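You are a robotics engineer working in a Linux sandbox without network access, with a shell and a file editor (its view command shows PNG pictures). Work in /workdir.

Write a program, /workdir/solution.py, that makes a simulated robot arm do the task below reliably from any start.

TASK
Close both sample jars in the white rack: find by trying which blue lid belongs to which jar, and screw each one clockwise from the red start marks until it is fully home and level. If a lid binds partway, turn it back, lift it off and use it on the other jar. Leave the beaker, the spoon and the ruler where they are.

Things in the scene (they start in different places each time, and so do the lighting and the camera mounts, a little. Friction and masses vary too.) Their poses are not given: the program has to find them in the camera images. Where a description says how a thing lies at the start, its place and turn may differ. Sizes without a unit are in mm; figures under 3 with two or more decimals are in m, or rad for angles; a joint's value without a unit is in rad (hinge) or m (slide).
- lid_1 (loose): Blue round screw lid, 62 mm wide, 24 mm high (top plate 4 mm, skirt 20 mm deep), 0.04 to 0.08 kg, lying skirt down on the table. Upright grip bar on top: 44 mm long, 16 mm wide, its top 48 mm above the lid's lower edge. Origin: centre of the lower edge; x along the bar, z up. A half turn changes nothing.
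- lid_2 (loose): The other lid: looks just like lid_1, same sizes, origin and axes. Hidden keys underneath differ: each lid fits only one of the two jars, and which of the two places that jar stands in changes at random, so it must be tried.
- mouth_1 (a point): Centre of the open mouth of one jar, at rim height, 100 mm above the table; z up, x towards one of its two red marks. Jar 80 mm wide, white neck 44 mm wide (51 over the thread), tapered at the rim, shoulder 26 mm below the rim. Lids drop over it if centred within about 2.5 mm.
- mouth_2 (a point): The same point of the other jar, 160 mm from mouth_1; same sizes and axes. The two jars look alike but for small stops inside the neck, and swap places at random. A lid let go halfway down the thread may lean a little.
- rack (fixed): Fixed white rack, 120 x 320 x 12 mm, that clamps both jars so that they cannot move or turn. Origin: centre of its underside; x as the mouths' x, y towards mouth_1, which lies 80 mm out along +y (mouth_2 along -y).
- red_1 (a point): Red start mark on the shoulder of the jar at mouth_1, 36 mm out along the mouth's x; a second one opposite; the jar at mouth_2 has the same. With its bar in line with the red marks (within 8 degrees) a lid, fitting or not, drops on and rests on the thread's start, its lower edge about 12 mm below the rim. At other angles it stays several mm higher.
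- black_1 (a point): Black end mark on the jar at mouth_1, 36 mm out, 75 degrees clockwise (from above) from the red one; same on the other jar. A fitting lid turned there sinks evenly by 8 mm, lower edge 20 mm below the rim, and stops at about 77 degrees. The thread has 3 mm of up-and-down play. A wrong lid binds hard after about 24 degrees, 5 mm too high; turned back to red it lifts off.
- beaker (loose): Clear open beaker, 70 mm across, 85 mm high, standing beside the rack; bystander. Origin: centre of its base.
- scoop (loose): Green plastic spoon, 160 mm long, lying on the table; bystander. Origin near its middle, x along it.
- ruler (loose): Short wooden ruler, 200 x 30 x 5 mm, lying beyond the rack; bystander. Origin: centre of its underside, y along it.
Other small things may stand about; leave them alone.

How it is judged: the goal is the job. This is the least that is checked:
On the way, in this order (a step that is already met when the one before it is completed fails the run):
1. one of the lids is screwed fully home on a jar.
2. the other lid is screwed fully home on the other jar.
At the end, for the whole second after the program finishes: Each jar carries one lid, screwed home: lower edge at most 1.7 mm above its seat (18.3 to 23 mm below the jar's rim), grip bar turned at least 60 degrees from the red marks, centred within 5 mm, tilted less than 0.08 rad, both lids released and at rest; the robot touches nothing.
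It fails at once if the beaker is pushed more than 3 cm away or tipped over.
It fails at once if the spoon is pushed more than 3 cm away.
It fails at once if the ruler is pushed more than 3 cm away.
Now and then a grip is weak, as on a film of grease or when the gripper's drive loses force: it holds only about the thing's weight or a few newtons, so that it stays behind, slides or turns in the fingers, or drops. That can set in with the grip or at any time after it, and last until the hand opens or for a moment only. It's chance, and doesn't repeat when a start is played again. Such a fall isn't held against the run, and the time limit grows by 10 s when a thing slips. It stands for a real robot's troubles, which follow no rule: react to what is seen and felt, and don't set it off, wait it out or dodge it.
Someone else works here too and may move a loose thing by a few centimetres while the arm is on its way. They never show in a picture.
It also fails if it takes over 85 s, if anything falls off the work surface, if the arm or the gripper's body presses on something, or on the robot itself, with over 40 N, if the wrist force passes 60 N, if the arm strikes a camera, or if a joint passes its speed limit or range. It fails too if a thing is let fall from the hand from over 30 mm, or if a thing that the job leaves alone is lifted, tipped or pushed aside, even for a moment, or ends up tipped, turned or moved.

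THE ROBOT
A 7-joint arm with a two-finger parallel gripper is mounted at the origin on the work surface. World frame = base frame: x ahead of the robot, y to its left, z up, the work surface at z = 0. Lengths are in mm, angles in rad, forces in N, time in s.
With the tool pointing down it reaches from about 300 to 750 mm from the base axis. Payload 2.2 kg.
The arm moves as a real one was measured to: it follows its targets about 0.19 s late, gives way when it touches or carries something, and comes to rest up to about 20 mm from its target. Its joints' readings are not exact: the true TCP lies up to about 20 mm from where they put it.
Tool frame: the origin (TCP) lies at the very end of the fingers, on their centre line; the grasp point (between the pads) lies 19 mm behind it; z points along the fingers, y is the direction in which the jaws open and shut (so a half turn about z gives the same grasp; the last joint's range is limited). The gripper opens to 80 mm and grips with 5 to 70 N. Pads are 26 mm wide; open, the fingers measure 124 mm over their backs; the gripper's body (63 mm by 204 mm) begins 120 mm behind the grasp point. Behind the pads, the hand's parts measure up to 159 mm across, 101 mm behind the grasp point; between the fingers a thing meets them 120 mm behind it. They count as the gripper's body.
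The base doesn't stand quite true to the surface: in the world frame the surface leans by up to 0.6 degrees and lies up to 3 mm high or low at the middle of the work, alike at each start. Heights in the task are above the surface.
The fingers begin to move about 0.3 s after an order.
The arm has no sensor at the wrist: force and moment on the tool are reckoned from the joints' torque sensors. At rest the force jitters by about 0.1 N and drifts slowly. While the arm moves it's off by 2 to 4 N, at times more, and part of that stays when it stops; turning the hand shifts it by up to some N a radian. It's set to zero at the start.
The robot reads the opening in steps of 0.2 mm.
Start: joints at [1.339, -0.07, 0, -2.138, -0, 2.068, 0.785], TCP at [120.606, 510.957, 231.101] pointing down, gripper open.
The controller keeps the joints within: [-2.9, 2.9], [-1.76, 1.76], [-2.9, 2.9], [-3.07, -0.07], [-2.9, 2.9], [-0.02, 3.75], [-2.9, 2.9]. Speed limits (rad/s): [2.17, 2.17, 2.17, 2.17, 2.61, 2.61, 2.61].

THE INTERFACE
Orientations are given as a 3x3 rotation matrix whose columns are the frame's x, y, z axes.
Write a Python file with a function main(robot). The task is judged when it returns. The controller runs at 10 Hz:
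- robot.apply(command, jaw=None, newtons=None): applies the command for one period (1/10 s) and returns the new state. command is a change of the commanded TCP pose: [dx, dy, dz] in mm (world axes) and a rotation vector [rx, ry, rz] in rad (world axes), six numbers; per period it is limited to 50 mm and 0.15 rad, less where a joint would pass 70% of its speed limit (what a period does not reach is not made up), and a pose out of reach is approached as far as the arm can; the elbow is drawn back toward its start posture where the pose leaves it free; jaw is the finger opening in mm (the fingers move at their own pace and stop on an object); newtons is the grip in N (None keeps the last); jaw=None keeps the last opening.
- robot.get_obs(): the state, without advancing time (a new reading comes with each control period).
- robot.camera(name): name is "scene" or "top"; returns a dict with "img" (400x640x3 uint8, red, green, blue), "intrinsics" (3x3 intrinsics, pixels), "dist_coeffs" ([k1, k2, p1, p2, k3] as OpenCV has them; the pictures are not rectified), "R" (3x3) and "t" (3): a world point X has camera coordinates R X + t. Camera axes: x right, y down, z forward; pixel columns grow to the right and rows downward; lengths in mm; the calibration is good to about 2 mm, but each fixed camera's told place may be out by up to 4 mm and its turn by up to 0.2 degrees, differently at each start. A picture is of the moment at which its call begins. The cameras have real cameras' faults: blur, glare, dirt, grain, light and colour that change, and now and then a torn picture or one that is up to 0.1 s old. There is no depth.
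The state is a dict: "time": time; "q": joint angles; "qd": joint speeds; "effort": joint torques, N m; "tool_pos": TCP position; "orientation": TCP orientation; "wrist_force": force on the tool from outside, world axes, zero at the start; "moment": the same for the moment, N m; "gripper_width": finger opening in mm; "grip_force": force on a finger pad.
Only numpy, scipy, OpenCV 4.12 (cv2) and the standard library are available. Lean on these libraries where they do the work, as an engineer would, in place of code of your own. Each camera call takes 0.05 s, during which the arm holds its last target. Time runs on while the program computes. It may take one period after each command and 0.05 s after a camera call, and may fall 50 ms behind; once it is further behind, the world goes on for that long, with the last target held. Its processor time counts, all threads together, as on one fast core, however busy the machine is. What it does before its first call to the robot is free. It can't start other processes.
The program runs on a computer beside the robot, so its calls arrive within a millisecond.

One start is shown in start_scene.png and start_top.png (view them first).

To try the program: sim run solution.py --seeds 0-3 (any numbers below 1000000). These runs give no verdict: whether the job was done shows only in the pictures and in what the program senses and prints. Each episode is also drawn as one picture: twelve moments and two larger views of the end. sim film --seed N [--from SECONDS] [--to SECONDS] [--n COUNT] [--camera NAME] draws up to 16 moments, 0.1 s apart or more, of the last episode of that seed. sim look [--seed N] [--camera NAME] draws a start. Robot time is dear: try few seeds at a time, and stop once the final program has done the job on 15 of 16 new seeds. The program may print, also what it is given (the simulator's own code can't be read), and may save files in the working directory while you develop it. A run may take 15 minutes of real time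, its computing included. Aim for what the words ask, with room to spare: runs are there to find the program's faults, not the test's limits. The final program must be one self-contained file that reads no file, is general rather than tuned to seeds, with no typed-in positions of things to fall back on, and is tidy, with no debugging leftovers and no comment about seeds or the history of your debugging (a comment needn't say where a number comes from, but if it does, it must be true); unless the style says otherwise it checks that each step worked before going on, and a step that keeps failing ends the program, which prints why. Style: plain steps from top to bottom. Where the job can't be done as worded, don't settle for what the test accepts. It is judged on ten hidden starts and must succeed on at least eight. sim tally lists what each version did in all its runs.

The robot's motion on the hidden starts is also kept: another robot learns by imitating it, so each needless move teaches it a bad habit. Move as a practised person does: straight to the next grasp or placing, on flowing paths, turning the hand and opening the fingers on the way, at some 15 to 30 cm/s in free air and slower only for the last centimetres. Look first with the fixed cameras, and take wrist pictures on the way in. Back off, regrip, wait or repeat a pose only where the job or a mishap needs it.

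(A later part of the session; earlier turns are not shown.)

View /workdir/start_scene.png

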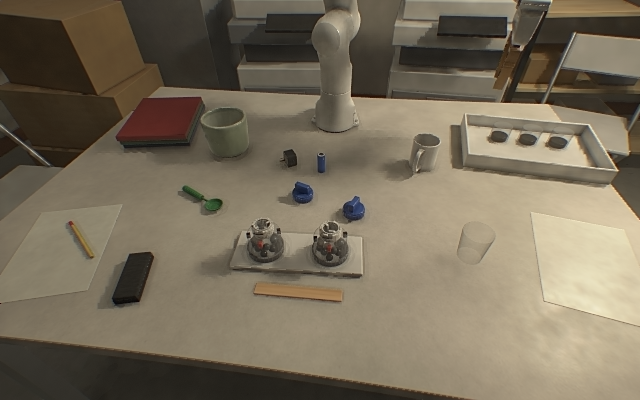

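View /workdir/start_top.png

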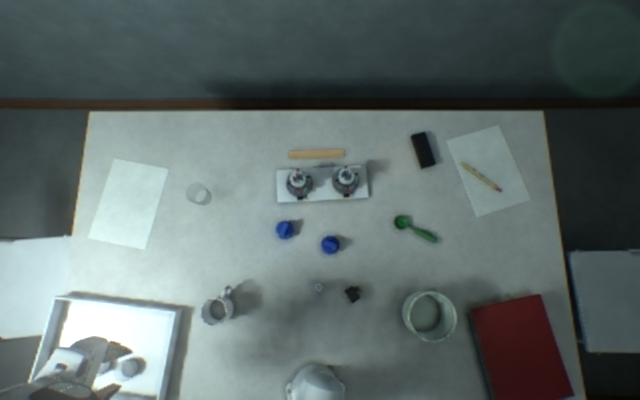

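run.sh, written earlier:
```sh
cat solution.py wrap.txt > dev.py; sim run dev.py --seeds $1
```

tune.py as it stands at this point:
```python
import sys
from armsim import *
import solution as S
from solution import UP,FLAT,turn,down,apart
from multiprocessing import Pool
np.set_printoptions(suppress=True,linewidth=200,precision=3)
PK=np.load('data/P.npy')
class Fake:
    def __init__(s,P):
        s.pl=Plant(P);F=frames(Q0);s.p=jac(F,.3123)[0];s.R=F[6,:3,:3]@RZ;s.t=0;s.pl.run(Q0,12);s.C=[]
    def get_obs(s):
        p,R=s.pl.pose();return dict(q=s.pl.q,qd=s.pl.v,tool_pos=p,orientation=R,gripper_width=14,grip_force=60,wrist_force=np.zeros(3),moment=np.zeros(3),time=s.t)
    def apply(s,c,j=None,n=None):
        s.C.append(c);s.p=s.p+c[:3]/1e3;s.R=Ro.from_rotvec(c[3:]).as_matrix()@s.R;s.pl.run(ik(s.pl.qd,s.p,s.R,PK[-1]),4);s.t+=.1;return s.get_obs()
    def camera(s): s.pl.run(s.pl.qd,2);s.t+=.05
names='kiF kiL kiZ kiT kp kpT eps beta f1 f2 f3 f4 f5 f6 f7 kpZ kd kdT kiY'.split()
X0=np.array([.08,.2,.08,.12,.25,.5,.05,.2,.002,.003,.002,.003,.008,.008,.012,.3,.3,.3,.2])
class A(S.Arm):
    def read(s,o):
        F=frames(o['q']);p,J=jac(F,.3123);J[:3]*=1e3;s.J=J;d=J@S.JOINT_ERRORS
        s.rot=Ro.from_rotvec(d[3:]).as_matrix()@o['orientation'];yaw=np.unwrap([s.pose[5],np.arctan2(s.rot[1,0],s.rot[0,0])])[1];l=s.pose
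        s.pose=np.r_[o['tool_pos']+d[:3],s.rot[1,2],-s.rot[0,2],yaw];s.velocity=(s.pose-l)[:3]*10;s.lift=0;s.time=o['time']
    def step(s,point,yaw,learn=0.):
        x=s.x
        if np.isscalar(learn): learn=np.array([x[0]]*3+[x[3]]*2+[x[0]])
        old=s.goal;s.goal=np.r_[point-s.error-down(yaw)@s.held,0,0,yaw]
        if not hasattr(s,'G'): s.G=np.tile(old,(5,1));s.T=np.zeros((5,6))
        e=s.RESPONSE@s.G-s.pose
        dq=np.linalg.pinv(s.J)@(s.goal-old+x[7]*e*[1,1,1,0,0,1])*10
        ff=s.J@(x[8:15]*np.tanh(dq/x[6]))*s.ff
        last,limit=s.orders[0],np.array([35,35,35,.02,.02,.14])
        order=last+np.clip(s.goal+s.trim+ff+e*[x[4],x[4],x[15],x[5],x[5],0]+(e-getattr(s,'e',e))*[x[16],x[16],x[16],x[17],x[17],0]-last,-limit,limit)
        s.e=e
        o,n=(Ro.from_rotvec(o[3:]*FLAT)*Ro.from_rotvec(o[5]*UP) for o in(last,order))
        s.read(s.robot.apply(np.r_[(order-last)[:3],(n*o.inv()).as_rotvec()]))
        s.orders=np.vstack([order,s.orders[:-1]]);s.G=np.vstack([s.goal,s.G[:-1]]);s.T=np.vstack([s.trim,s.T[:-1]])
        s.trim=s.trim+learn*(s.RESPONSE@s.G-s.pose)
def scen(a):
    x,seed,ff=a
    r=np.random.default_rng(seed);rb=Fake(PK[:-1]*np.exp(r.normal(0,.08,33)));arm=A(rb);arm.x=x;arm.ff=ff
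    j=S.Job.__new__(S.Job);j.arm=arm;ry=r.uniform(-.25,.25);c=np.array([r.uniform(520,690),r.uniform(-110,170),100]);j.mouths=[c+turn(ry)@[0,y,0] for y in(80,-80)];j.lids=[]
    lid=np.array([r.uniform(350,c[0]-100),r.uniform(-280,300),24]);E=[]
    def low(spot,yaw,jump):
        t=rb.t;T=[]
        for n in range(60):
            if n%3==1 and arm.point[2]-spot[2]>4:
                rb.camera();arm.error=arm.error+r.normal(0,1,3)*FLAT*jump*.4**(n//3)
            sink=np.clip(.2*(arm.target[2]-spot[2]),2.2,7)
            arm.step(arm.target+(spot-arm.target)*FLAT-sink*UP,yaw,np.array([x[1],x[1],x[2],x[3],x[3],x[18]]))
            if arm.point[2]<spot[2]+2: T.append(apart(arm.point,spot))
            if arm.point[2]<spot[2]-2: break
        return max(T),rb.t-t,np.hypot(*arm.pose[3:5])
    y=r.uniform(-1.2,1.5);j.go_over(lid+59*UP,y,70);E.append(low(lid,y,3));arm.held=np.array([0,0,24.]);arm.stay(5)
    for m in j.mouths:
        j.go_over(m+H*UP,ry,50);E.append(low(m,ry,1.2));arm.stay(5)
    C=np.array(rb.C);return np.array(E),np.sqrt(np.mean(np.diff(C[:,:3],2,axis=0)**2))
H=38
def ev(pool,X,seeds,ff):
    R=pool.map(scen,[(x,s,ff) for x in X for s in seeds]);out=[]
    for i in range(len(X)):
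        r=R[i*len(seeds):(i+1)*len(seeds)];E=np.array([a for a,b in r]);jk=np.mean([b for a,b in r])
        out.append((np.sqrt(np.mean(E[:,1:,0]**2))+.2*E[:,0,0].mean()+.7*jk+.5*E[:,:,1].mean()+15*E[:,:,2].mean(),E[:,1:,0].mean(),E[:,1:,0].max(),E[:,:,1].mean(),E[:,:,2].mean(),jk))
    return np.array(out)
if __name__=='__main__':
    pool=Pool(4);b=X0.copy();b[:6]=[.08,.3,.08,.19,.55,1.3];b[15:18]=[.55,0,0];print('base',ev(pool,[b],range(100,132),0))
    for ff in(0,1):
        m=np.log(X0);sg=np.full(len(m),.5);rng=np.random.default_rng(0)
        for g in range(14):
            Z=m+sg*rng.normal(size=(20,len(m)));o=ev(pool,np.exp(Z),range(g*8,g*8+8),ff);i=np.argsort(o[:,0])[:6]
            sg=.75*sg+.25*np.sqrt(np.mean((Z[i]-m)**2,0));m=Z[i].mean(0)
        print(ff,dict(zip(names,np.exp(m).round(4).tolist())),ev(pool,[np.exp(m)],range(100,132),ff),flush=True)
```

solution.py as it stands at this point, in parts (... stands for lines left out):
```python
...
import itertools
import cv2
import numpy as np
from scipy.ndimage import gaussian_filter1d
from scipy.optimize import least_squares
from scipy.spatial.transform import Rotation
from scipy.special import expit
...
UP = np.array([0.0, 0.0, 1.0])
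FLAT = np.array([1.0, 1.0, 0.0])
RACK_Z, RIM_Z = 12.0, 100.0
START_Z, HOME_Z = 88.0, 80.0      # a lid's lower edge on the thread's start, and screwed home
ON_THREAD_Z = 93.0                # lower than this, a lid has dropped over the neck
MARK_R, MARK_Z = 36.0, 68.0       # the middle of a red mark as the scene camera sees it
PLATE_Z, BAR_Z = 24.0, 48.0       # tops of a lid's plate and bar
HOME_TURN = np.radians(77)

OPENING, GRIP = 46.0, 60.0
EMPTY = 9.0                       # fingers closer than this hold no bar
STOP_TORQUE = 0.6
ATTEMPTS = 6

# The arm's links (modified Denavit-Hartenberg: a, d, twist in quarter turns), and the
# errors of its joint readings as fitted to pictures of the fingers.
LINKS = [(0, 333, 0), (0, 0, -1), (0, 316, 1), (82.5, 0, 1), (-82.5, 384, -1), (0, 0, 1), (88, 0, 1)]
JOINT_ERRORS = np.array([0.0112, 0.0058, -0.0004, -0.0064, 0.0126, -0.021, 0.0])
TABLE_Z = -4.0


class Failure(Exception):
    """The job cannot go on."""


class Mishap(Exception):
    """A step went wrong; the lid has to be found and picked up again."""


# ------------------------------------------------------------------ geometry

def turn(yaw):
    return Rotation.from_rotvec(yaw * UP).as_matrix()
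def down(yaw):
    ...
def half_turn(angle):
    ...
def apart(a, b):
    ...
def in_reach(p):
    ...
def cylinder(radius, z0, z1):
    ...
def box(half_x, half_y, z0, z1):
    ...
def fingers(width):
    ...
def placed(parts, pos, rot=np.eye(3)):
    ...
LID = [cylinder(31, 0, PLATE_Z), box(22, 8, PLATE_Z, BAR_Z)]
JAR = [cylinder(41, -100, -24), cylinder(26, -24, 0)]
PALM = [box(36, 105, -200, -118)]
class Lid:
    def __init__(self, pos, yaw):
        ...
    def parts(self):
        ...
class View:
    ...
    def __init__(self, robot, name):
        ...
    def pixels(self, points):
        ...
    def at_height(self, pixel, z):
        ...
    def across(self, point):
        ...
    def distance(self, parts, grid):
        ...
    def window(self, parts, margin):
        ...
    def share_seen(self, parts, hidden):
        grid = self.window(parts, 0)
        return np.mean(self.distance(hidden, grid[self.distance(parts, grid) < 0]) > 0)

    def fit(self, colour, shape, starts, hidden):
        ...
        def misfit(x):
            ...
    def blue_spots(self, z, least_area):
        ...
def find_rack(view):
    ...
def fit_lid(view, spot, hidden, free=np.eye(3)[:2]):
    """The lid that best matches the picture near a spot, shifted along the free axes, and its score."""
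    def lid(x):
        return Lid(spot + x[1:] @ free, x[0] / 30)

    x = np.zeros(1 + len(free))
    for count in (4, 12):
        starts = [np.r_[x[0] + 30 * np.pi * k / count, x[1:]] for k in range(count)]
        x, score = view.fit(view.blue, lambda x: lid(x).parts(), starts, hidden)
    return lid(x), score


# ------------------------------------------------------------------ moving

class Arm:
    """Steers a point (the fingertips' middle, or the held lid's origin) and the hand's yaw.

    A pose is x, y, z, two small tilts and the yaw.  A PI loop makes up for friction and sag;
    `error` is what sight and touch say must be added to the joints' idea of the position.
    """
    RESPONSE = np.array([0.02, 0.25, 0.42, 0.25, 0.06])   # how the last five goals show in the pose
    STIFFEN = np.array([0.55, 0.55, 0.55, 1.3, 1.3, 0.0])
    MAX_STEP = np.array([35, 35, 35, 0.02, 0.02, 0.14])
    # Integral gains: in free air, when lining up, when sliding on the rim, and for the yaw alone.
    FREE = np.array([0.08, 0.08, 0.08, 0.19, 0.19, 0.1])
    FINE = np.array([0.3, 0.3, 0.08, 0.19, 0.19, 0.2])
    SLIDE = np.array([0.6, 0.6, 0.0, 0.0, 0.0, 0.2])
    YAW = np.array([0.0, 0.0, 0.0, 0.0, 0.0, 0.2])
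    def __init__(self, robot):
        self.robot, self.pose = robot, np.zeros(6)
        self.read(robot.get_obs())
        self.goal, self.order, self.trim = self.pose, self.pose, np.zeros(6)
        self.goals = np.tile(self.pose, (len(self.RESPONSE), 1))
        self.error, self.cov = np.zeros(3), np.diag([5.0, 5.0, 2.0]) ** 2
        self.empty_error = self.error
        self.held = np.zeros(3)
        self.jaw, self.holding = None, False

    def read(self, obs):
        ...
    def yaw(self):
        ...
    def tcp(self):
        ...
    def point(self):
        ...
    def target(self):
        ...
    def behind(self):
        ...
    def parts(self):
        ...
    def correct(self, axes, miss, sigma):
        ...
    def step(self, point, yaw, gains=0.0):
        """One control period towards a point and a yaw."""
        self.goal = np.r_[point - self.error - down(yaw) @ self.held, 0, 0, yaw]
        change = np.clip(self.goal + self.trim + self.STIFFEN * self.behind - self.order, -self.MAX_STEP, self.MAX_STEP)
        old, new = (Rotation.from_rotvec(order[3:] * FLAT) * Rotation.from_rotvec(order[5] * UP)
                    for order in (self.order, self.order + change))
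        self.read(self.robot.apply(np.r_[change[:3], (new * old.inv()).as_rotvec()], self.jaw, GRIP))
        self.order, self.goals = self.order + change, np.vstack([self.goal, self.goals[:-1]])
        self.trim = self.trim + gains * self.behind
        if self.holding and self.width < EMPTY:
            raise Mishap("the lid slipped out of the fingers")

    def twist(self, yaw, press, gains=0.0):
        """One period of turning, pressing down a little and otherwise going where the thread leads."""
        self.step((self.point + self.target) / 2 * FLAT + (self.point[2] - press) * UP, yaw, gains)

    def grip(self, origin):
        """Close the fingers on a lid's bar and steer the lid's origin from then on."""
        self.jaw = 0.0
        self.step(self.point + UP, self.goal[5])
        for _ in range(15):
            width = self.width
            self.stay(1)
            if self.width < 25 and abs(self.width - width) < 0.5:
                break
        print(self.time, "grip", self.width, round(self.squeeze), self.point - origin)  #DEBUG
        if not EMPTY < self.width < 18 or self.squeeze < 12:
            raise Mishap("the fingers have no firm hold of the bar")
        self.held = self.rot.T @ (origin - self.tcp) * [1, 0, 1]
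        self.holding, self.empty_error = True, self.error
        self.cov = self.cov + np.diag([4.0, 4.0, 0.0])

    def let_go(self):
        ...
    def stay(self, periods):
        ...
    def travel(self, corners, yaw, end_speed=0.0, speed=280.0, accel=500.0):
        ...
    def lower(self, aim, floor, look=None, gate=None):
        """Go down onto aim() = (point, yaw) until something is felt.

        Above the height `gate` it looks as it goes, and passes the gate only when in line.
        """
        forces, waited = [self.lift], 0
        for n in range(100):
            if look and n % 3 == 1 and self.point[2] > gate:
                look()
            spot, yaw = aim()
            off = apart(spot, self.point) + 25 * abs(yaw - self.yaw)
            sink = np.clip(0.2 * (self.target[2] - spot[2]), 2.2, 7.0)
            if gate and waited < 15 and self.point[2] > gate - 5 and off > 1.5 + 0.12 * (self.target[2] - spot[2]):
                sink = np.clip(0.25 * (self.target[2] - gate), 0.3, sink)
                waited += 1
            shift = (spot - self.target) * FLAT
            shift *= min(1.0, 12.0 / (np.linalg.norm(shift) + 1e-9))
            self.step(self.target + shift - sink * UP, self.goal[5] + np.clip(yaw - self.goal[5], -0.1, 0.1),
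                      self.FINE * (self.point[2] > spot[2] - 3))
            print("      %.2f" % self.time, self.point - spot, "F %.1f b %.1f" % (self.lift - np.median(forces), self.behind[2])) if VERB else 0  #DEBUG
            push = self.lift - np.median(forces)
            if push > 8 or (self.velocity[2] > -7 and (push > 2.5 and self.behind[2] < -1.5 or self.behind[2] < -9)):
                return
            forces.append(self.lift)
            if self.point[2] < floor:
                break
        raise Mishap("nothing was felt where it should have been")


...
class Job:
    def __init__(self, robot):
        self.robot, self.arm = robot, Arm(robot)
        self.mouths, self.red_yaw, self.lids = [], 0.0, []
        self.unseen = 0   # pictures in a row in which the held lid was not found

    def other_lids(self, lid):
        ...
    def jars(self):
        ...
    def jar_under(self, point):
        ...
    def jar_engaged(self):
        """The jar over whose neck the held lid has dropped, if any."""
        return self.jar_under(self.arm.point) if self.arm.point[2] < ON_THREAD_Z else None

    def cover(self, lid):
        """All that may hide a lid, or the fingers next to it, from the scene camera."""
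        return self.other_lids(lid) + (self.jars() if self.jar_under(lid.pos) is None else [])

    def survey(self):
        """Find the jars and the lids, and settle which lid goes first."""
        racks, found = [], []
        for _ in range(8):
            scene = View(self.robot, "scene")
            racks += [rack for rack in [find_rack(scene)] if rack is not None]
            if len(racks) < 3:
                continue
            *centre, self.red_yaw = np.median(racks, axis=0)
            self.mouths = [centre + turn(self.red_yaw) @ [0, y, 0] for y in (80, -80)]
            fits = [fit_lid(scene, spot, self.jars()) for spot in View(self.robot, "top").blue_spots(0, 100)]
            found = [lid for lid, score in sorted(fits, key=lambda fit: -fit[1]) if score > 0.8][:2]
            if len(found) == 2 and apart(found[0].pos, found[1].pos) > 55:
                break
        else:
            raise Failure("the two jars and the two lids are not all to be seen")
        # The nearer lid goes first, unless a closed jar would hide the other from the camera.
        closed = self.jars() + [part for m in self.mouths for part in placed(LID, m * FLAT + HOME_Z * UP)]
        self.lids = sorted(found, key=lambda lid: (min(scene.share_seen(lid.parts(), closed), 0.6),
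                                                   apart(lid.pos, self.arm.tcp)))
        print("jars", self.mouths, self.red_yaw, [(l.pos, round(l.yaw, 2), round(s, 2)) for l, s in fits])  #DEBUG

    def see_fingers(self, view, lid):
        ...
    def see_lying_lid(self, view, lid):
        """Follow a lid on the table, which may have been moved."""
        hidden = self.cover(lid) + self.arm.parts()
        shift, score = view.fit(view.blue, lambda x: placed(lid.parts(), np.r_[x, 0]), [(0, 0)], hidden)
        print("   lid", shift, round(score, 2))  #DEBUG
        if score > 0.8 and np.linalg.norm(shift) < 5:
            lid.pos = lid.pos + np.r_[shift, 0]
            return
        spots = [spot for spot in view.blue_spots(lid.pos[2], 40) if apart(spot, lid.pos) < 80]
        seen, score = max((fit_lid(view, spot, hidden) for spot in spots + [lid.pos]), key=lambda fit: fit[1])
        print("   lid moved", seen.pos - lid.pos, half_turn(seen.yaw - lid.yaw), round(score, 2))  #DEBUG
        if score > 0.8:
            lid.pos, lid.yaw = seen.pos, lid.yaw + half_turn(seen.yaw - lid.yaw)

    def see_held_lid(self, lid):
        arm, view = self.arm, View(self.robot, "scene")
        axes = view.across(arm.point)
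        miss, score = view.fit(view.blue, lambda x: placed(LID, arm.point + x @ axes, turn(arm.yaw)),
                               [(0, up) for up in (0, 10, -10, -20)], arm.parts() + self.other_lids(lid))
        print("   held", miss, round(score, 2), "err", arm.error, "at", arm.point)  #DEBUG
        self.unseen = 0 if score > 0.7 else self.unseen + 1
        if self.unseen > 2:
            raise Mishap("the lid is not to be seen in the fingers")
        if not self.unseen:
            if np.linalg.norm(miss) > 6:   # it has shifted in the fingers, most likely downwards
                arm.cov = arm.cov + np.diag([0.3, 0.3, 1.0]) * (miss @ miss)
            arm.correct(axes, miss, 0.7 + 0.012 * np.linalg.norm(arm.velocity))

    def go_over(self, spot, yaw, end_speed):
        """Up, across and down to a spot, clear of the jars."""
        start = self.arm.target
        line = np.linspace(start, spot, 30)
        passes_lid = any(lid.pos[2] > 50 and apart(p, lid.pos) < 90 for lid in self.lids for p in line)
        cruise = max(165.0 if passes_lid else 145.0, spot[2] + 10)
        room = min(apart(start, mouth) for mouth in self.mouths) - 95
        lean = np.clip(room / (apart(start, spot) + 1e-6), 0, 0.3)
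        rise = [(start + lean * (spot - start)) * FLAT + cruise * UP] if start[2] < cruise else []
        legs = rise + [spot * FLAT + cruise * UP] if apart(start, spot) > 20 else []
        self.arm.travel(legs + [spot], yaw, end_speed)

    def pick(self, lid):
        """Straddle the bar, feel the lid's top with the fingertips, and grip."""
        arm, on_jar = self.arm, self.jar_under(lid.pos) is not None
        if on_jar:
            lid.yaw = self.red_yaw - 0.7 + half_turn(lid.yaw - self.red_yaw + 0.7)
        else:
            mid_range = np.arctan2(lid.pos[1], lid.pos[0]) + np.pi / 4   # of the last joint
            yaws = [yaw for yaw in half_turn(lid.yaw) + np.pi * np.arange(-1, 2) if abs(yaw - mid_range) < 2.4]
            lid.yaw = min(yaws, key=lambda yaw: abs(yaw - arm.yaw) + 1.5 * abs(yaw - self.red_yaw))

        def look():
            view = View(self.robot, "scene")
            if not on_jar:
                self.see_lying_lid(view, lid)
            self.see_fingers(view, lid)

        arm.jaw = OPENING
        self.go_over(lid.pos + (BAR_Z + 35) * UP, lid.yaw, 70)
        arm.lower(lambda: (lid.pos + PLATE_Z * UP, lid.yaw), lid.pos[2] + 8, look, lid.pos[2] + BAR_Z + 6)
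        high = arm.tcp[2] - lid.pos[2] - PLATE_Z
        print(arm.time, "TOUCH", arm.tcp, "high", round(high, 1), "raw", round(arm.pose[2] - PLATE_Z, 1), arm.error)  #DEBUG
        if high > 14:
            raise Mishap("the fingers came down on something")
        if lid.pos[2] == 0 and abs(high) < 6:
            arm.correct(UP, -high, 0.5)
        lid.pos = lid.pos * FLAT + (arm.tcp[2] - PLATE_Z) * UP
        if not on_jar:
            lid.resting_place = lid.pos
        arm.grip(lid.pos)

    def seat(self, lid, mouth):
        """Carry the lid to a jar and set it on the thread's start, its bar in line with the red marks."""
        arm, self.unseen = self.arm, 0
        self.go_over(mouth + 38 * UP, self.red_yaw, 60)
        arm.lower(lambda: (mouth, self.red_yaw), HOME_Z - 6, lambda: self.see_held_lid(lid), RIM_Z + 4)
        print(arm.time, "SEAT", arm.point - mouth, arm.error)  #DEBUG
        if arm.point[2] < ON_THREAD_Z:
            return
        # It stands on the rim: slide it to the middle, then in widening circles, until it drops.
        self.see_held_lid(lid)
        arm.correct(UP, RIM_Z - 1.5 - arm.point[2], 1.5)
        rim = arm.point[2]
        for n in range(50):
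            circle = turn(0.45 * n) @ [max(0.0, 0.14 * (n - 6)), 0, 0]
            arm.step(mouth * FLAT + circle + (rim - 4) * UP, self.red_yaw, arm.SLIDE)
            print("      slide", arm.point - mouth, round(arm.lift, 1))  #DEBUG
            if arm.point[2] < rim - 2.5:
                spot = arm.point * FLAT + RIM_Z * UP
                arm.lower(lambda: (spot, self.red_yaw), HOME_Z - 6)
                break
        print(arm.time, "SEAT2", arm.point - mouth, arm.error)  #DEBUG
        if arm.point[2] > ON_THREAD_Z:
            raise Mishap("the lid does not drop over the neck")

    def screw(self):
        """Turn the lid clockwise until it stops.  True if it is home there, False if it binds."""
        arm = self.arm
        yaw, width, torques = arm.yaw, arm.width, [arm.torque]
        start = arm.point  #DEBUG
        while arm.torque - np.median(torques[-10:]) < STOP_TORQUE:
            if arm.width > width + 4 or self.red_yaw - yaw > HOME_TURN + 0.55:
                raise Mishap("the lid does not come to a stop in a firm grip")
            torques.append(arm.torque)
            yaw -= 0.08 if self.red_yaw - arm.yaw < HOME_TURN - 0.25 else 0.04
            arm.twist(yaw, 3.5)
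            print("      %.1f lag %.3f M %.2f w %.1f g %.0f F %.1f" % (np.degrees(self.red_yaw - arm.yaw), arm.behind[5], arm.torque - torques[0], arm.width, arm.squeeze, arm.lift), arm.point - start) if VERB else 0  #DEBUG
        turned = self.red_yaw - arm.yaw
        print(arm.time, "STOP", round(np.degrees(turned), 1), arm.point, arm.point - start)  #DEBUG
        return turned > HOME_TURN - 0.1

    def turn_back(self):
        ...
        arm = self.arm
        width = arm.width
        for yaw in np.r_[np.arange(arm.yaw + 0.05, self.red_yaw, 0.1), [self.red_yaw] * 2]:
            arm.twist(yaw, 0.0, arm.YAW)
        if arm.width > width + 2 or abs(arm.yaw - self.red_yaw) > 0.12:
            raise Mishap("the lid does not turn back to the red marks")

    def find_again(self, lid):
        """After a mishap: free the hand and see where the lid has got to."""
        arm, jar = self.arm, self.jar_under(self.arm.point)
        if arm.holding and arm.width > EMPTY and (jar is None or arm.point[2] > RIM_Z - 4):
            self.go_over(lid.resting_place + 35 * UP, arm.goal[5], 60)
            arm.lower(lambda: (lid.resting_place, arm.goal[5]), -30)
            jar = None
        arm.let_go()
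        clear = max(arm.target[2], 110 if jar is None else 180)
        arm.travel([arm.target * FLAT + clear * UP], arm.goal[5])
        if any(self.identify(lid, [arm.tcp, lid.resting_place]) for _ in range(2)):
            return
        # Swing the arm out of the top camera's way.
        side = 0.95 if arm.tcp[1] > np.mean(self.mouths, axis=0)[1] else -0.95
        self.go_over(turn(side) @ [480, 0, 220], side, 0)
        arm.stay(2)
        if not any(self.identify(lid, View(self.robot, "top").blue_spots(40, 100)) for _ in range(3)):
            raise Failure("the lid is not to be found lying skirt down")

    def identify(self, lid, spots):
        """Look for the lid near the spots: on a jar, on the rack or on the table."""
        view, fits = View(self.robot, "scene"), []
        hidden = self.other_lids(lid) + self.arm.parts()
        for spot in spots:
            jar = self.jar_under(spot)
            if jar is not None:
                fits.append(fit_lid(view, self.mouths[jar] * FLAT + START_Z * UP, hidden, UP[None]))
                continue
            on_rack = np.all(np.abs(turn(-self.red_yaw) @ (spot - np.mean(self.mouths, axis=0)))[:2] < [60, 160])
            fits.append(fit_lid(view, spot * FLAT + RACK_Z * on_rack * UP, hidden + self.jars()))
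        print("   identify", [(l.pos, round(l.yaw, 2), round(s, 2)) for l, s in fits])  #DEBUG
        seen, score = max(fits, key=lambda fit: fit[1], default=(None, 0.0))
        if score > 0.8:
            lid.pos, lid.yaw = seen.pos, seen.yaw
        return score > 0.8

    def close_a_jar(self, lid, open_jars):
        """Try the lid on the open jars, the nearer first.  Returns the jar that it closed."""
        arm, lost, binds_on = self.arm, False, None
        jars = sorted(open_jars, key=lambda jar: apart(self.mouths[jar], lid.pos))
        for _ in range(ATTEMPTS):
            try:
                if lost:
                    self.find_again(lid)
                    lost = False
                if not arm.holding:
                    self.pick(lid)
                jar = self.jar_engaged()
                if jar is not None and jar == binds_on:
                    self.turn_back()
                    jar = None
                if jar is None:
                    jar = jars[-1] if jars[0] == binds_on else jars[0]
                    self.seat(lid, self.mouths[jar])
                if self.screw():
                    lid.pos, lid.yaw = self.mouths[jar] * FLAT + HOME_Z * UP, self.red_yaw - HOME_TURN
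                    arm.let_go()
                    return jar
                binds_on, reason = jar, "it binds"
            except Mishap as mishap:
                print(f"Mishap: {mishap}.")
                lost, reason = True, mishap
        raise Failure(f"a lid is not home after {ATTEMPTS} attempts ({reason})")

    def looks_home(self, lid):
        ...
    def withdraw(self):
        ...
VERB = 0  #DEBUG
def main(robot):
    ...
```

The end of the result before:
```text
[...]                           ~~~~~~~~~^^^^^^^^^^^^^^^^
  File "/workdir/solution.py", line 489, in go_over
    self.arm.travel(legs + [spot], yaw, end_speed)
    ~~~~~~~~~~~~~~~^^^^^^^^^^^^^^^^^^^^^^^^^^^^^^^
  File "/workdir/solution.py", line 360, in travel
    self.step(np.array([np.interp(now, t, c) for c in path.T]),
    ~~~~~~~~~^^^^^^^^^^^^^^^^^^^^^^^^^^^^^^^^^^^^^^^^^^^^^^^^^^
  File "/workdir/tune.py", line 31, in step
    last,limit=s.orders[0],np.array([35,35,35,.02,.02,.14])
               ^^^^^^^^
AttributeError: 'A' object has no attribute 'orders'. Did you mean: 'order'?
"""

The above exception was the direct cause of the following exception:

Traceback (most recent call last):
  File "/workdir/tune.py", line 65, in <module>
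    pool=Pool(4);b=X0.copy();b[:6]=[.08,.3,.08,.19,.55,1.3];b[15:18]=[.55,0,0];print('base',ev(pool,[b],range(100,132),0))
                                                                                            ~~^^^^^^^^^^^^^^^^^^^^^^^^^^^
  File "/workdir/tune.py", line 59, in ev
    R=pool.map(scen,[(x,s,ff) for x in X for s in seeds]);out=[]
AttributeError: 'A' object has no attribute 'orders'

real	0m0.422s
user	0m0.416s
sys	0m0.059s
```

```bash
cd /workdir; sed -i 's/s.orders\[0\]/s.order/; s/s.orders=np.vstack(\[order,s.orders\[:-1\]\])/s.order=order/; s/if np.isscalar(learn): learn=/if np.isscalar(learn) or learn is s.FREE: learn=/' tune.py; time OMP_NUM_THREADS=1 python3 tune.py
```

```text
base [[4.499 1.343 3.52  1.78  0.004 2.365]]
0 {'kiF': 0.1469, 'kiL': 0.2805, 'kiZ': 0.0539, 'kiT': 0.2383, 'kp': 0.4417, 'kpT': 0.5373, 'eps': 0.0462, 'beta': 0.2092, 'f1': 0.0011, 'f2': 0.0069, 'f3': 0.0024, 'f4': 0.0042, 'f5': 0.008, 'f6': 0.0038, 'f7': 0.0113, 'kpZ': 0.1562, 'kd': 0.1306, 'kdT': 0.303, 'kiY': 0.0942} [[3.575 0.779 2.244 1.796 0.003 2.243]]
1 {'kiF': 0.1488, 'kiL': 0.2648, 'kiZ': 0.059, 'kiT': 0.246, 'kp': 0.4033, 'kpT': 0.4577, 'eps': 0.3546, 'beta': 0.1949, 'f1': 0.0007, 'f2': 0.0022, 'f3': 0.0018, 'f4': 0.002, 'f5': 0.006, 'f6': 0.0066, 'f7': 0.0057, 'kpZ': 0.2094, 'kd': 0.1395, 'kdT': 0.1811, 'kiY': 0.095} [[3.657 0.836 2.218 1.793 0.002 2.316]]

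real	2m44.711s
user	10m48.899s
sys	0m0.147s
```

```bash
cd /workdir; cat > edl.py <<'E'
s=open('solution.py').read()
def rep(a,b):
    global s
    assert s.count(a)==1,(s.count(a),a)
    s=s.replace(a,b)
def cut(a,b,new):
    global s
    i=s.index(a);j=s.index(b,i) if b else len(s)
    s=s[:i]+new+s[j:]
def save(): open('solution.py','w').write(s)
E
cat > ed.py <<'E'
from edl import *
rep("[0.55, 0.55, 0.55, 1.3, 1.3, 0.0]","[0.42, 0.42, 0.2, 0.5, 0.5, 0.0]")
rep("[0.08, 0.08, 0.08, 0.19, 0.19, 0.1]","[0.14, 0.14, 0.14, 0.23, 0.23, 0.1]")
rep("[0.3, 0.3, 0.08, 0.19, 0.19, 0.2]","[0.27, 0.27, 0.06, 0.23, 0.23, 0.12]")
rep("[0.6, 0.6, 0.0, 0.0, 0.0, 0.2]","[0.5, 0.5, 0.0, 0.0, 0.0, 0.1]")
rep("off > 1.5 + 0.12","off > 2 + 0.12")
rep("ATTEMPTS = 6","ATTEMPTS = 8")
rep("STOP_TORQUE = 0.6","WEAK = 35.0                       # a pad force below this is a weak grip\nSTOP_TORQUE = 0.6")
rep("        self.empty_error = self.error\n","")
rep("        self.jaw, self.holding = None, False\n","        self.jaw, self.holding = None, False\n        self.grip_width, self.slipped = 0.0, False\n")
rep('''            raise Mishap("the lid slipped out of the fingers")
''','''            raise Mishap("the lid slipped out of the fingers")
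        if self.holding and self.squeeze < WEAK:
            self.slipped = True
            if self.point[2] < RIM_Z + 3:   # low enough to be set down at once
                raise Mishap("the grip went weak")
''')
cut("        if not EMPTY < self.width < 18","    def stay",'''        if self.width > 25:
            raise Mishap("the fingers closed on something other than the bar")
        self.held = self.rot.T @ (origin - self.tcp) * [1, 0, 1]
        self.holding, self.grip_width, self.slipped = True, self.width, False
        self.cov = self.cov + np.diag([4.0, 4.0, 0.0])
        if self.width < EMPTY or self.squeeze < WEAK:
            raise Mishap("the fingers have no firm hold of the bar")

    def let_go(self, opening):
        self.holding, self.held, self.jaw = False, np.zeros(3), opening
        self.step(self.point, self.yaw)
        for _ in range(15):
            if self.width > 22:
                return
            self.stay(1)
        raise Failure("the fingers do not open")

''')
rep("OPENING, GRIP = 46.0, 60.0","OPENING, NARROW, GRIP = 46.0, 32.0, 60.0")
rep('''        x, score = view.fit(view.blue, lambda x: lid(x).parts(), starts, hidden)
    return lid(x), score
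''','''        x, score = view.fit(view.blue, lambda x: lid(x).parts(), starts, hidden)
    return lid(x), score * (view.share_seen(lid(x).parts(), hidden) > 0.45)


def fit_lid_from_above(view, spot):
    """The lid near a spot in the top picture, its yaw taken from the shading of the bar, and its score."""
    shift, score = view.fit(view.blue, lambda x: placed(LID[:1], spot + np.r_[x, 0]), [(0, 0)], [])
    pos = spot + np.r_[shift, 0]
    x, y = np.mgrid[-30:31:2, -30:31:2]
    px = view.pixels(pos + np.dstack([x, y, np.full(x.shape, 40)])).reshape(*x.shape, 2).astype(np.float32)
    shade = cv2.GaussianBlur(cv2.remap(view.img.sum(2), px, None, cv2.INTER_CUBIC), (0, 0), 1)
    dx, dy = np.gradient(shade)
    across_bar = np.angle(np.sum((np.hypot(x, y) < 16) * (dx + 1j * dy) ** 2)) / 2
    return Lid(pos, across_bar + np.pi / 2), score
''')
rep("        return np.mean(self.distance(hidden, grid[self.distance(parts, grid) < 0]) > 0)","        inside = grid[self.distance(parts, grid) < 0]\n        return np.sum(self.distance(hidden, inside) > 0) / max(len(inside), 1)")
rep("        self.unseen = 0   #","        self.top_to_scene = np.zeros(3)   # how the two cameras disagree about a place\n        self.unseen = 0   #")
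cut("        racks, found = [], []","        # The nearer lid goes",'''        racks = []
        for _ in range(8):
            scene = View(self.robot, "scene")
            racks += [rack for rack in [find_rack(scene)] if rack is not None]
            if len(racks) < 3:
                continue
            *centre, self.red_yaw = np.median(racks, axis=0)
            self.mouths = [centre + turn(self.red_yaw) @ [0, y, 0] for y in (80, -80)]
            found = self.lying_lids(scene, View(self.robot, "top"))[:2]
            if len(found) == 2 and apart(found[0].pos, found[1].pos) > 55:
                break
        else:
            raise Failure("the two jars and the two lids are not all to be seen")
''')
rep('[(l.pos, round(l.yaw, 2), round(s, 2)) for l, s in fits])  #DEBUG\n\n    def see_fingers','[(l.pos, round(float(l.yaw), 2)) for l in self.lids], self.top_to_scene)  #DEBUG\n\n    def see_fingers')
rep("    def survey(self):",'''    def surface_under(self, point):
        x, y, _ = turn(-self.red_yaw) @ (point - np.mean(self.mouths, axis=0))
        return point * FLAT + (RACK_Z if abs(x) < 60 and abs(y) < 160 else 0.0) * UP

    def lying_lids(self, scene, top):
        """The lids on the table or the rack, best match first."""
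        fits = []
        for spot in top.blue_spots(0, 100):
            rough, rough_score = fit_lid_from_above(top, self.surface_under(spot))
            lid, score = fit_lid(scene, rough.pos + self.top_to_scene, self.jars() + self.other_lids(None))
            print("   lying", rough.pos, round(rough.yaw, 2), round(rough_score, 2), lid.pos, round(lid.yaw, 2), round(score, 2))  #DEBUG
            if score > 0.8 and apart(lid.pos, rough.pos) < 25:
                self.top_to_scene = lid.pos - rough.pos
                fits.append((score, lid))
            elif rough_score > 0.8:   # a jar hides it from the scene camera
                fits.append((rough_score - 0.2, Lid(rough.pos + self.top_to_scene, rough.yaw)))
        return [lid for _, lid in sorted(fits, key=lambda fit: -fit[0])]

    def survey(self):''')
rep("self.jars() + self.other_lids(None))","self.jars() + hidden)")
rep("def lying_lids(self, scene, top):","def lying_lids(self, scene, top, hidden):")
rep('View(self.robot, "top"))[:2]','View(self.robot, "top"), [])[:2]')
cut('        hidden = self.cover(lid) + self.arm.parts()','    def see_held_lid','''        hidden = self.cover(lid) + self.arm.parts()
        clear = view.share_seen(lid.parts(), self.arm.parts()) > 0.95
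        shift, score = view.fit(view.blue, lambda x: placed(lid.parts(), np.r_[x, 0]), [(0, 0)], hidden)
        print("   lid", shift, round(score, 2), clear)  #DEBUG
        if score > 0.8 and np.linalg.norm(shift) < 10:
            if clear and view.share_seen(lid.parts(), hidden) > 0.6:
                lid.pos = lid.pos + np.r_[shift, 0]
            return
        spots = [spot for spot in view.blue_spots(lid.pos[2], 40) if apart(spot, lid.pos) < 80]
        seen, score = max((fit_lid(view, spot, hidden) for spot in spots + [lid.pos]), key=lambda fit: fit[1])
        print("   lid moved", seen.pos - lid.pos, half_turn(seen.yaw - lid.yaw), round(score, 2))  #DEBUG
        if score > 0.8 and apart(seen.pos, lid.pos) > 8:
            lid.pos = seen.pos
            if view.share_seen(seen.parts(), self.arm.parts()) > 0.9:
                lid.yaw += half_turn(seen.yaw - lid.yaw)

''')
cut("        if not self.unseen:","    def go_over",'''        if self.unseen:
            return
        if np.linalg.norm(miss) > 5:   # taken to be off-centre along its bar, until touch says otherwise
            along = axes @ arm.rot[:, 0]
            arm.held = arm.held + [along @ miss / (along @ along), 0, 0]
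            miss = miss - along * (along @ miss) / (along @ along)
        arm.correct(axes, miss, 0.7 + 0.012 * np.linalg.norm(arm.velocity))

''')
rep("        arm.jaw = OPENING\n","        arm.jaw = NARROW if any(25 < apart(lid.pos, mouth) < 100 for mouth in self.mouths) else OPENING\n")
cut("        if arm.point[2] < ON_THREAD_Z:\n            return\n","    def screw",'''        shifted = arm.slipped or abs(arm.width - arm.grip_width) > 0.8
        if arm.point[2] > RIM_Z - 4:
            self.slide_in(lid, mouth)
            print(arm.time, "SEAT2", arm.point - mouth, arm.error)  #DEBUG
        if arm.point[2] > ON_THREAD_Z:
            raise Mishap("the lid does not drop over the neck")
        if shifted:
            raise Mishap("the lid has shifted in the fingers")

    def slide_in(self, lid, mouth):
        """Slide a lid that stands on the rim to the middle, then in widening circles, until it drops."""
        arm, trim = self.arm, self.arm.trim
        if arm.point[2] > RIM_Z + 1.5:   # it hangs lower in the fingers than was thought
            arm.held = arm.held + [0, 0, arm.point[2] - RIM_Z + 1]
        self.see_held_lid(lid)
        rim = arm.point[2]
        for n in range(35):
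            circle = turn(0.45 * n) @ [max(0.0, 0.18 * (n - 8)), 0, 0]
            arm.step(mouth * FLAT + circle + (rim - 5) * UP, self.red_yaw, arm.SLIDE)
            print("      slide", arm.point - mouth, round(arm.lift, 1))  #DEBUG
            if arm.point[2] < rim - 2.5:
                break
        arm.trim = trim
        spot = arm.point * FLAT + RIM_Z * UP
        arm.lower(lambda: (spot, self.red_yaw), HOME_Z - 6)

''')
rep("arm.twist(yaw, 3.5)","arm.twist(yaw, 4.5)")
cut("    def find_again","    def close_a_jar",'''    def regrip(self, lid):
        """Set a badly held lid down, level it with the fingertips and grip it afresh."""
        arm, jar = self.arm, self.jar_under(self.arm.point)
        at_jar = jar is not None and arm.point[2] < RIM_Z + 3
        spot, yaw = self.mouths[jar] if at_jar else lid.resting_place, arm.yaw
        arm.holding = False
        if not at_jar and apart(arm.point, spot) > 15:
            self.go_over(spot + 35 * UP, yaw, 60)
        if at_jar or arm.point[2] > spot[2] + 2:
            arm.lower(lambda: (spot, yaw), -30)
        if arm.width < EMPTY:
            raise Mishap("the lid slipped out of the fingers")
        origin = arm.point
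        arm.let_go(NARROW)
        tips = arm.point
        arm.lower(lambda: (tips, yaw), -10)
        arm.grip(origin * FLAT + (arm.tcp[2] - PLATE_Z) * UP)

    def find_again(self, lid):
        """Open the hand, take it out of the way and see where a lost lid has got to."""
        arm, jar = self.arm, self.jar_under(self.arm.point)
        arm.let_go(OPENING)
        under_hand = self.surface_under(arm.tcp)
        arm.travel([arm.target * FLAT + max(arm.target[2], 120 if jar is None else 185) * UP], arm.goal[5])
        view = View(self.robot, "scene")
        hidden = self.other_lids(lid) + arm.parts()
        if jar is None:
            seen, score = fit_lid(view, under_hand, hidden + self.jars())
            score *= apart(seen.pos, under_hand) < 40 and view.share_seen(seen.parts(), self.jars()) > 0.8
        else:
            seen, score = self.fit_lid_on_jar(view, jar, hidden)
        print("   again", seen.pos, round(seen.yaw, 2), round(score, 2))  #DEBUG
        if score < 0.85:
            seen = self.search(lid)
        lid.pos, lid.yaw = seen.pos, seen.yaw

    def fit_lid_on_jar(self, view, jar, hidden):
        return fit_lid(view, self.mouths[jar] * FLAT + START_Z * UP, hidden, UP[None])

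    def search(self, lid):
        """Swing the arm out of the top camera's way and look for the lid with both cameras."""
        side = 1.0 if self.arm.tcp[1] > np.mean(self.mouths, axis=0)[1] else -1.0
        self.go_over(turn(side) @ [480, 0, 220], side * 0.5, 0)
        others = [other.pos for other in self.lids if other is not lid]
        for _ in range(4):
            scene, top = View(self.robot, "scene"), View(self.robot, "top")
            for spot in top.blue_spots(START_Z, 100):
                jar = self.jar_under(spot)
                if jar is not None and all(apart(spot, pos) > 45 for pos in others):
                    seen, score = self.fit_lid_on_jar(scene, jar, self.other_lids(lid))
                    if score > 0.7:
                        return seen
            for seen in self.lying_lids(scene, top, self.other_lids(lid)):
                if all(apart(seen.pos, pos) > 50 for pos in others):
                    return seen
        raise Failure("the lid is not to be found lying skirt down")

''')
rep('''                if lost:
                    self.find_again(lid)
                    lost = False
''','''                if troubled and arm.holding and arm.width > EMPTY:
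                    self.regrip(lid)
                elif troubled:
                    self.find_again(lid)
                troubled = False
''')
rep("arm, lost, binds_on","arm, troubled, binds_on")
rep("lost, reason = True","troubled, reason = True")
rep("                    arm.let_go()\n","                    arm.let_go(OPENING)\n")
rep('print(f"Mishap: {mishap}.")','print(f"Mishap: {mishap}.")\n                print("   at", arm.time, arm.point, arm.width, arm.squeeze)  #DEBUG')
rep('"""A step went wrong; the lid has to be found and picked up again."""','"""A step went wrong; the lid has to be gripped afresh."""')
save()
E
python3 ed.py && sh run.sh 4-7
```

```text
seed 4: ran (32.95 s)
  peaks (forces smoothed over 0.04 s; joint_speed as a share of its limit): {'wrist_N': 9.75, 'joint_speed': 0.4}
  printed:
       lying [387.2 262.8   0. ] 2.92 0.85 [387.9 263.9   0. ] -0.15 0.92
       lying [ 383.8 -202.     0. ] 2.72 0.91 [ 392.4 -202.2    0. ] -0.44 0.96
    jars [array([567. ,  13.7, 100. ]), array([ 534.6, -143. ,  100. ])] -0.20386310617742867 [(array([ 392.4, -202.2,    0. ]), -0.44), (array([387.9, 263.9,   0. ]), -0.15)] [ 8.7 -0.1  0. ]
       lid [0.5 0.2] 0.94 True
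       fingers [2.2 4. ] 0.92 err [0. 0. 0.]
       lid [-0.   0.2] 0.94 True
       fingers [0.6 1.4] 0.91 err [-3.3  0.5  0.7]
    5.4 TOUCH [ 393.3 -201.7   23.4] high -0.6 raw -1.5 [-4.7  0.4  0.9]
    6.2 grip 13.770000000000001 61 [ 2.9  0.3 24.3]
       held [0.2 2.8] 0.94 err [-4.1  0.6  1.5] at [ 520.5 -146.4  141.3]
       held [-0.3  0.5] 0.95 err [-5.6  0.1  1.5] at [ 529.1 -146.6  119.2]
       held [0.1 0.8] 0.94 err [-6.1 -0.4  1.5] at [ 535.  -146.2  115.6]
       held [-0.2  0.6] 0.94 err [-6.8 -0.5  1.5] at [ 533.4 -143.7  107.8]
    9.8 SEAT [  0.8   0.1 -11.7] [-7.2 -0.9  1.5]
    10.7 STOP 31.8 [ 536.8 -145.6   86.4] [ 1.4 -2.7 -2. ]
       held [1.8 2.5] 0.92 err [-7.2 -0.9  1.5] at [557.8   6.2 143.7]
       held [0.3 0.2] 0.93 err [-8.3 -0.4  1.5] at [560.5  10.1 126.6]
       held [0.3 0.3] 0.92 err [-8.4 -0.2  1.5] at [566.8  15.5 114.6]
       held [0.  0.3] 0.92 err [-8.6 -0.1  1.5] at [568.6  12.7 109.4]
    15.3 SEAT [  0.1  -0.9 -11.1] [-8.8 -0.1  1.5]
    17.5 STOP 80.4 [561.1   6.5  81.9] [-6.1 -6.3 -7. ]
       lid [-0.2 -0.1] 0.92 True
       fingers [-2.3 -3.3] 0.9 err [-8.8 -0.1  1.5]
       lid [-0.2  0. ] 0.92 True
       fingers [-1.9 -3.3] 0.89 err [-8.6 -0.5  1.5]
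       lid [-2.2  0.4] 0.92 True
       fingers [-0.8 -1.9] 0.89 err [-7.2 -1.7  1.3]
    22.15 TOUCH [386.2 264.3  25.2] high 1.2 raw -0.1 [-6.2 -2.3  1.3]
    22.95 grip 13.617 60 [ 1.5 -0.2 24.5]
       held [-0.3 -1.4] 0.94 err [-7.1 -2.2  0.5] at [ 528.1 -135.9  146.6]
       held [-0.4 -2.3] 0.94 err [-6.2 -2.1  0.5] at [ 535.9 -138.4  125.4]
       held [-0. -0.] 0.94 err [-4.1 -1.6  0.5] at [ 537.8 -144.3  115.2]
       held [-0.3  0.1] 0.94 err [-4.1 -1.6  0.5] at [ 535.4 -141.7  108.1]
    27.75 SEAT [  0.7   1.  -12.7] [-4.1 -1.8  0.5]
    29.95 STOP 79.6 [ 533.2 -144.7   80.1] [-2.2 -2.8 -7.2]
    FINAL z 79.2 yaw 78 s 0.93 [ 1.1 -0.8  0. ]
    FINAL z 78.5 yaw 81 s 0.94 [ 2.4 -0.5  0. ]
    Both jars are closed.
    data/r_219198_7125.pkl
seed 5: ran (38.45 s)
  peaks (forces smoothed over 0.04 s; joint_speed as a share of its limit): {'wrist_N': 7.83, 'joint_speed': 0.38}
  printed:
       lying [ 495.6 -129.2    0. ] 1.61 0.94 [ 501.1 -131.2    0. ] 1.53 0.94
       lying [346.8 309.3   0. ] 1.1 0.93 [346.8 308.3   0. ] 0.86 0.95
    jars [array([638.2, 141.6, 100. ]), array([621.4, -17.5, 100. ])] -0.10493345091572033 [(array([346.8, 308.3,   0. ]), 0.86), (array([ 501.1, -131.2,    0. ]), 1.53)] [ 0. -1.  0.]
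       lid [0.1 0. ] 0.95 True
       fingers [-3.6 -1.6] 0.93 err [0. 0. 0.]
       lid [-0.7  0.1] 0.95 True
       fingers [-0.9 -0.7] 0.92 err [ 0.5 -2.8 -0.3]
    3.9 TOUCH [346.9 309.4  23.7] high -0.3 raw 0.1 [ 1.  -3.7 -0.4]
    4.7 grip 13.770000000000001 60 [ 0.5  2.4 24.1]
       held [2.7 1.6] 0.92 err [ 1.3 -3.7 -0.1] at [630.3 145.9 138.1]
       held [1.5 0.5] 0.92 err [ 0.2 -2.  -0.1] at [634.1 144.2 122.4]
       held [-0.1  0.4] 0.92 err [-0.2 -0.9 -0.1] at [637.8 143.5 114.6]
       held [-0.4  0.5] 0.92 err [-0.5 -0.9 -0.1] at [640.1 142.8 107.8]
    9.4 SEAT [ -1.2  -0.1 -11.8] [-0.9 -1.1 -0.1]
    10.4 STOP 34.8 [636.6 142.4  86.2] [-0.3  0.9 -2. ]
    Mishap: the lid does not turn back to the red marks.
       at 11.2 [636.9 142.6  87.3] 13.770000000000001 60.804879502393305
    13.7 grip 13.617 60 [ 3.  -0.1 24.3]
       held [-1.3 -1.8] 0.94 err [-0.9 -1.1 -0.1] at [620.5  -9.1 139.2]
       held [-0.3 -0.8] 0.94 err [ 0.7 -1.8 -0.1] at [620.7 -13.7 125.2]
       held [ 0.1 -0.3] 0.94 err [ 1.3 -1.8 -0.2] at [617.9 -18.3 116.6]
       held [-0.2 -0.3] 0.94 err [ 1.5 -1.7 -0.2] at [619.  -18.2 112.3]
       held [ 0. -0.] 0.94 err [ 1.8 -1.8 -0.2] at [620.4 -17.2 107.2]
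    17.85 SEAT [  0.6   0.3 -10. ] [ 1.8 -1.8 -0.2]
    Mishap: the lid has shifted in the fingers.
       at 17.85 [622.  -17.2  90. ] 12.546 60.00062048435211
    19.75 grip 12.852 60 [ 3.3  1.5 24.6]
    21.85 STOP 79.2 [621.2 -18.5  79.8] [-1.2 -3.3 -7. ]
       lid [2.2 0.7] 0.92 True
       fingers [0.1 0. ] 0.95 err [ 1.8 -1.8 -0.2]
       lid [-1.9 -0.5] 0.91 True
       fingers [-0.1 -0.6] 0.95 err [ 1.8 -1.7 -0.2]
       lid [-2. -1.] 0.9 False
       fingers [-0.3 -0.1] 0.94 err [ 2.2 -1.6 -0.2]
    26.0 TOUCH [ 502.1 -131.1   22.7] high -1.3 raw -1.1 [ 2.3 -1.7 -0.2]
    26.8 grip 12.699 60 [ 3.6  0.3 24.8]
       held [-0.9  3.8] 0.93 err [ 3.2 -1.5  0.7] at [632.4 136.6 144.2]
       held [0.1 1.8] 0.92 err [ 0.7 -1.9  0.7] at [632.4 136.7 123.4]
       held [0.2 1. ] 0.92 err [-1.  -1.7  0.7] at [636.8 141.1 114.1]
       held [0.4 0.5] 0.91 err [-1.7 -1.6  0.7] at [637.8 140.1 107.2]
    31.3 SEAT [ 2.3 -0.7 -1.1] [-2.1 -1.3  0.7]
       held [-0.1  0.3] 0.92 err [-2.1 -1.3  0.7] at [640.5 141.   98.9]
          slide [ 2.1 -0.7 -1.3] 5.6
          slide [ 2.1 -0.7 -1.3] 5.9
          slide [ 2.1 -0.7 -1.3] 5.8
          slide [ 2.1 -0.7 -1.3] 5.6
          slide [ 2.1 -0.6 -1.3] 5.5
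          slide [ 2.  -0.4 -1.3] 5.3
          slide [ 2.  -0.2 -1.3] 5.6
          slide [ 1.9  0.  -1.3] 5.8
          slide [ 1.4  0.5 -1.5] 5.3
          slide [ 1.2  0.8 -1.5] 4.6
          slide [ 0.4  1.3 -1.9] 2.4
          slide [-3.   1.7 -5.2] 0.5
    33.15 SEAT2 [ -3.5   1.2 -11.6] [-2.4 -1.4  0.7]
    35.45 STOP 83.1 [634.2 140.4  81.5] [-0.5 -2.5 -6.9]
    FINAL z 78.1 yaw 74 s 0.95 [ 1.7 -0.5  0. ]
    FINAL z 77.7 yaw 78 s 0.93 [ 1.1 -0.5  0. ]
    Both jars are closed.
    data/r_219202_11257.pkl
seed 6: ran (27.25 s)
  peaks (forces smoothed over 0.04 s; joint_speed as a share of its limit): {'wrist_N': 7.22, 'joint_speed': 0.56}
  printed:
       lying [526.9 -14.2   0. ] 2.98 0.94 [535.8 -14.1   0. ] -0.18 0.95
       lying [415.5 283.7   0. ] 2.75 0.92 [424.6 284.9   0. ] 2.71 0.93
    jars [array([659.9,  70.5, 100. ]), array([649.8, -89.1, 100. ])] -0.06340217105442325 [(array([424.6, 284.9,   0. ]), 2.71), (array([535.8, -14.1,   0. ]), -0.18)] [9.1 1.2 0. ]
       lid [1.1 0. ] 0.93 True
       fingers [-4.1  0.4] 0.82 err [0. 0. 0.]
       lid [-0.3  0.1] 0.93 True
       fingers [-0.8 -0.6] 0.78 err [-1.  -2.9  0.1]
    4.3 TOUCH [425.5 285.5  24. ] high -0.0 raw -0.0 [-0.6 -3.6 -0. ]
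    5.1 grip 13.770000000000001 61 [ 0.1  1.  24.4]
       held [3.3 2.6] 0.89 err [-0.6 -3.6  0. ] at [653.4  76.7 138.2]
       held [1.7 0.7] 0.9 err [-2.6 -1.8 -0. ] at [655.9  75.6 122.5]
       held [0.2 0.9] 0.88 err [-3.3 -0.5 -0. ] at [657.7  72.7 114.3]
       held [0.4 0.8] 0.9 err [-4.  -0.5 -0. ] at [661.1  71.9 108.4]
    9.7 SEAT [ -0.6  -0.1 -12. ] [-4.6 -0.3 -0. ]
    11.8 STOP 78.7 [654.2  63.9  81.1] [-5.1 -6.6 -6.9]
       lid [ 0.3 -0.3] 0.94 True
       fingers [-2.2 -3.8] 0.89 err [-4.6 -0.3 -0. ]
       lid [-0.3 -0.3] 0.93 True
       fingers [-1.5 -3.6] 0.85 err [-3.9 -0.6 -0. ]
       lid [-0.3  0.2] 0.92 True
       fingers [-0.7 -2. ] 0.82 err [-2.  -1.  -0.1]
    15.95 TOUCH [536.1 -14.7  23.6] high -0.4 raw -0.3 [-1.  -1.2 -0.1]
    16.75 grip 13.617 60 [ 1.9 -0.3 24.6]
       held [0.3 2.1] 0.92 err [-0.7 -1.2  0.2] at [639.5 -82.2 140.7]
       held [0.3 1.1] 0.91 err [-1.7 -1.4  0.2] at [649.8 -87.1 117.2]
       held [0.1 0.4] 0.91 err [-2.9 -1.5  0.2] at [650.6 -88.4 115.2]
       held [0.1 0.2] 0.9 err [-3.2 -1.5  0.2] at [649.  -89.6 105.6]
    Mishap: the grip went weak.
       at 19.45 [649.  -89.7 103. ] 15.147 11.906564659498287
    22.15 grip 12.852 60 [ 3.1 -1.2 24.5]
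    24.25 STOP 79.0 [646.2 -96.9  80.5] [-3.7 -5.7 -6.6]
    FINAL z 77.4 yaw 76 s 0.91 [2.3 0.2 0. ]
    FINAL z 77.1 yaw 76 s 0.92 [ 3.  -0.1  0. ]
    Both jars are closed.
    data/r_219195_7410.pkl
seed 7: ran (32.95 s)
  peaks (forces smoothed over 0.04 s; joint_speed as a share of its limit): {'wrist_N': 7.09, 'joint_speed': 0.44}
  printed:
       lying [446.8 227.9   0. ] 2.26 0.93 [451.5 229.4   0. ] 2.16 0.94
       lying [ 479.6 -232.8    0. ] 1.58 0.94 [ 480.8 -231.3    0. ] 1.48 0.95
    jars [array([628.9, 249.3, 100. ]), array([607.3,  90.8, 100. ])] -0.13544625456236142 [(array([451.5, 229.4,   0. ]), 2.16), (array([ 480.8, -231.3,    0. ]), 1.48)] [1.2 1.4 0. ]
       lid [ 0.1 -0.1] 0.93 True
       fingers [-0.1  0.6] 0.89 err [0. 0. 0.]
       lid [-0.3  0.5] 0.93 True
       fingers [-0.1  0.3] 0.88 err [-0.5  0.   0.1]
    4.8 TOUCH [452.4 230.8  24.3] high 0.3 raw 0.2 [-0.8 -0.   0.1]
    5.6 grip 13.770000000000001 60 [ 0.5  2.2 24.1]
       held [0.3 2.8] 0.9 err [-1.1  0.  -0.2] at [618.2 249.7 135.7]
       held [0.1 0.9] 0.88 err [-2.5  0.6 -0.2] at [629.3 251.6 117.6]
       held [0.2 0.1] 0.88 err [-3.5  0.9 -0.2] at [627.8 249.7 114.5]
       held [-0.2  0.3] 0.89 err [-3.6  1.1 -0.2] at [628.2 249.5 104.9]
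    9.2 SEAT [  0.4  -0.1 -11.4] [-3.9  1.  -0.2]
    10.2 STOP 32.9 [630.5 247.2  86.2] [ 1.2 -2.1 -2.4]
       held [-0.3  0.5] 0.92 err [-3.9  1.  -0.2] at [608.5  96.8 140.6]
       held [-0.3  0.2] 0.92 err [-4.   0.9 -0.1] at [603.7  94.2 125.3]
       held [-0.3  0. ] 0.92 err [-4.1  0.7 -0.1] at [603.2  89.7 118.6]
       held [-0.2  0.3] 0.92 err [-4.2  0.6 -0.1] at [604.9  89.4 110.5]
       held [-0.1 -0. ] 0.92 err [-4.4  0.4 -0.1] at [605.5  89.8 108.3]
    14.85 SEAT [  1.9   0.2 -12.2] [-4.4  0.4 -0.1]
    17.05 STOP 81.1 [606.4  89.   81. ] [-2.8 -2.  -6.8]
       lid [-0. -0.] 0.94 True
       fingers [-0.2 -1.2] 0.93 err [-4.4  0.4 -0.1]
       lid [-1.  -0.4] 0.94 True
       fingers [-0.1 -2.3] 0.91 err [-4.3  0.4 -0.1]
       lid [-0.6 -0.1] 0.93 False
       fingers [-0.1 -0.6] 0.91 err [-3.3  0.8 -0.2]
    21.8 TOUCH [ 481.6 -231.7   22.8] high -1.2 raw -1.0 [-3.   0.9 -0.2]
    22.6 grip 13.770000000000001 61 [ 3.8  1.5 24.2]
       held [-0.5  3.2] 0.89 err [-2.2  1.1  0.6] at [622.2 242.9 144.9]
       held [-0.2  1. ] 0.87 err [-4.1  1.3  0.6] at [624.8 241.4 122.6]
       held [-0.3 -0.1] 0.88 err [-5.   1.4  0.6] at [628.8 248.7 114.8]
       held [-0.1  0.3] 0.88 err [-5.   1.2  0.6] at [631.4 245.8 107.7]
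       held [-0.2  0.3] 0.88 err [-5.3  1.2  0.6] at [631.7 248.1 105.2]
    27.85 SEAT [  0.2  -0.2 -11.1] [-5.5  1.1  0.6]
    29.95 STOP 79.3 [627.  246.8  82.3] [-2.1 -2.4 -6.6]
    FINAL z 75.8 yaw 76 s 0.94 [ 4.  -0.2  0. ]
    FINAL z 75.6 yaw 74 s 0.90 [ 4.5 -0.5  0. ]
    Both jars are closed.
    data/r_219195_10392.pkl
seed 4 drawn, picture: /workdir/pics/film_33_4.png
seed 5 drawn, picture: /workdir/pics/film_33_5.png
seed 6 drawn, picture: /workdir/pics/film_33_6.png
seed 7 drawn, picture: /workdir/pics/film_33_7.png
4 run
```

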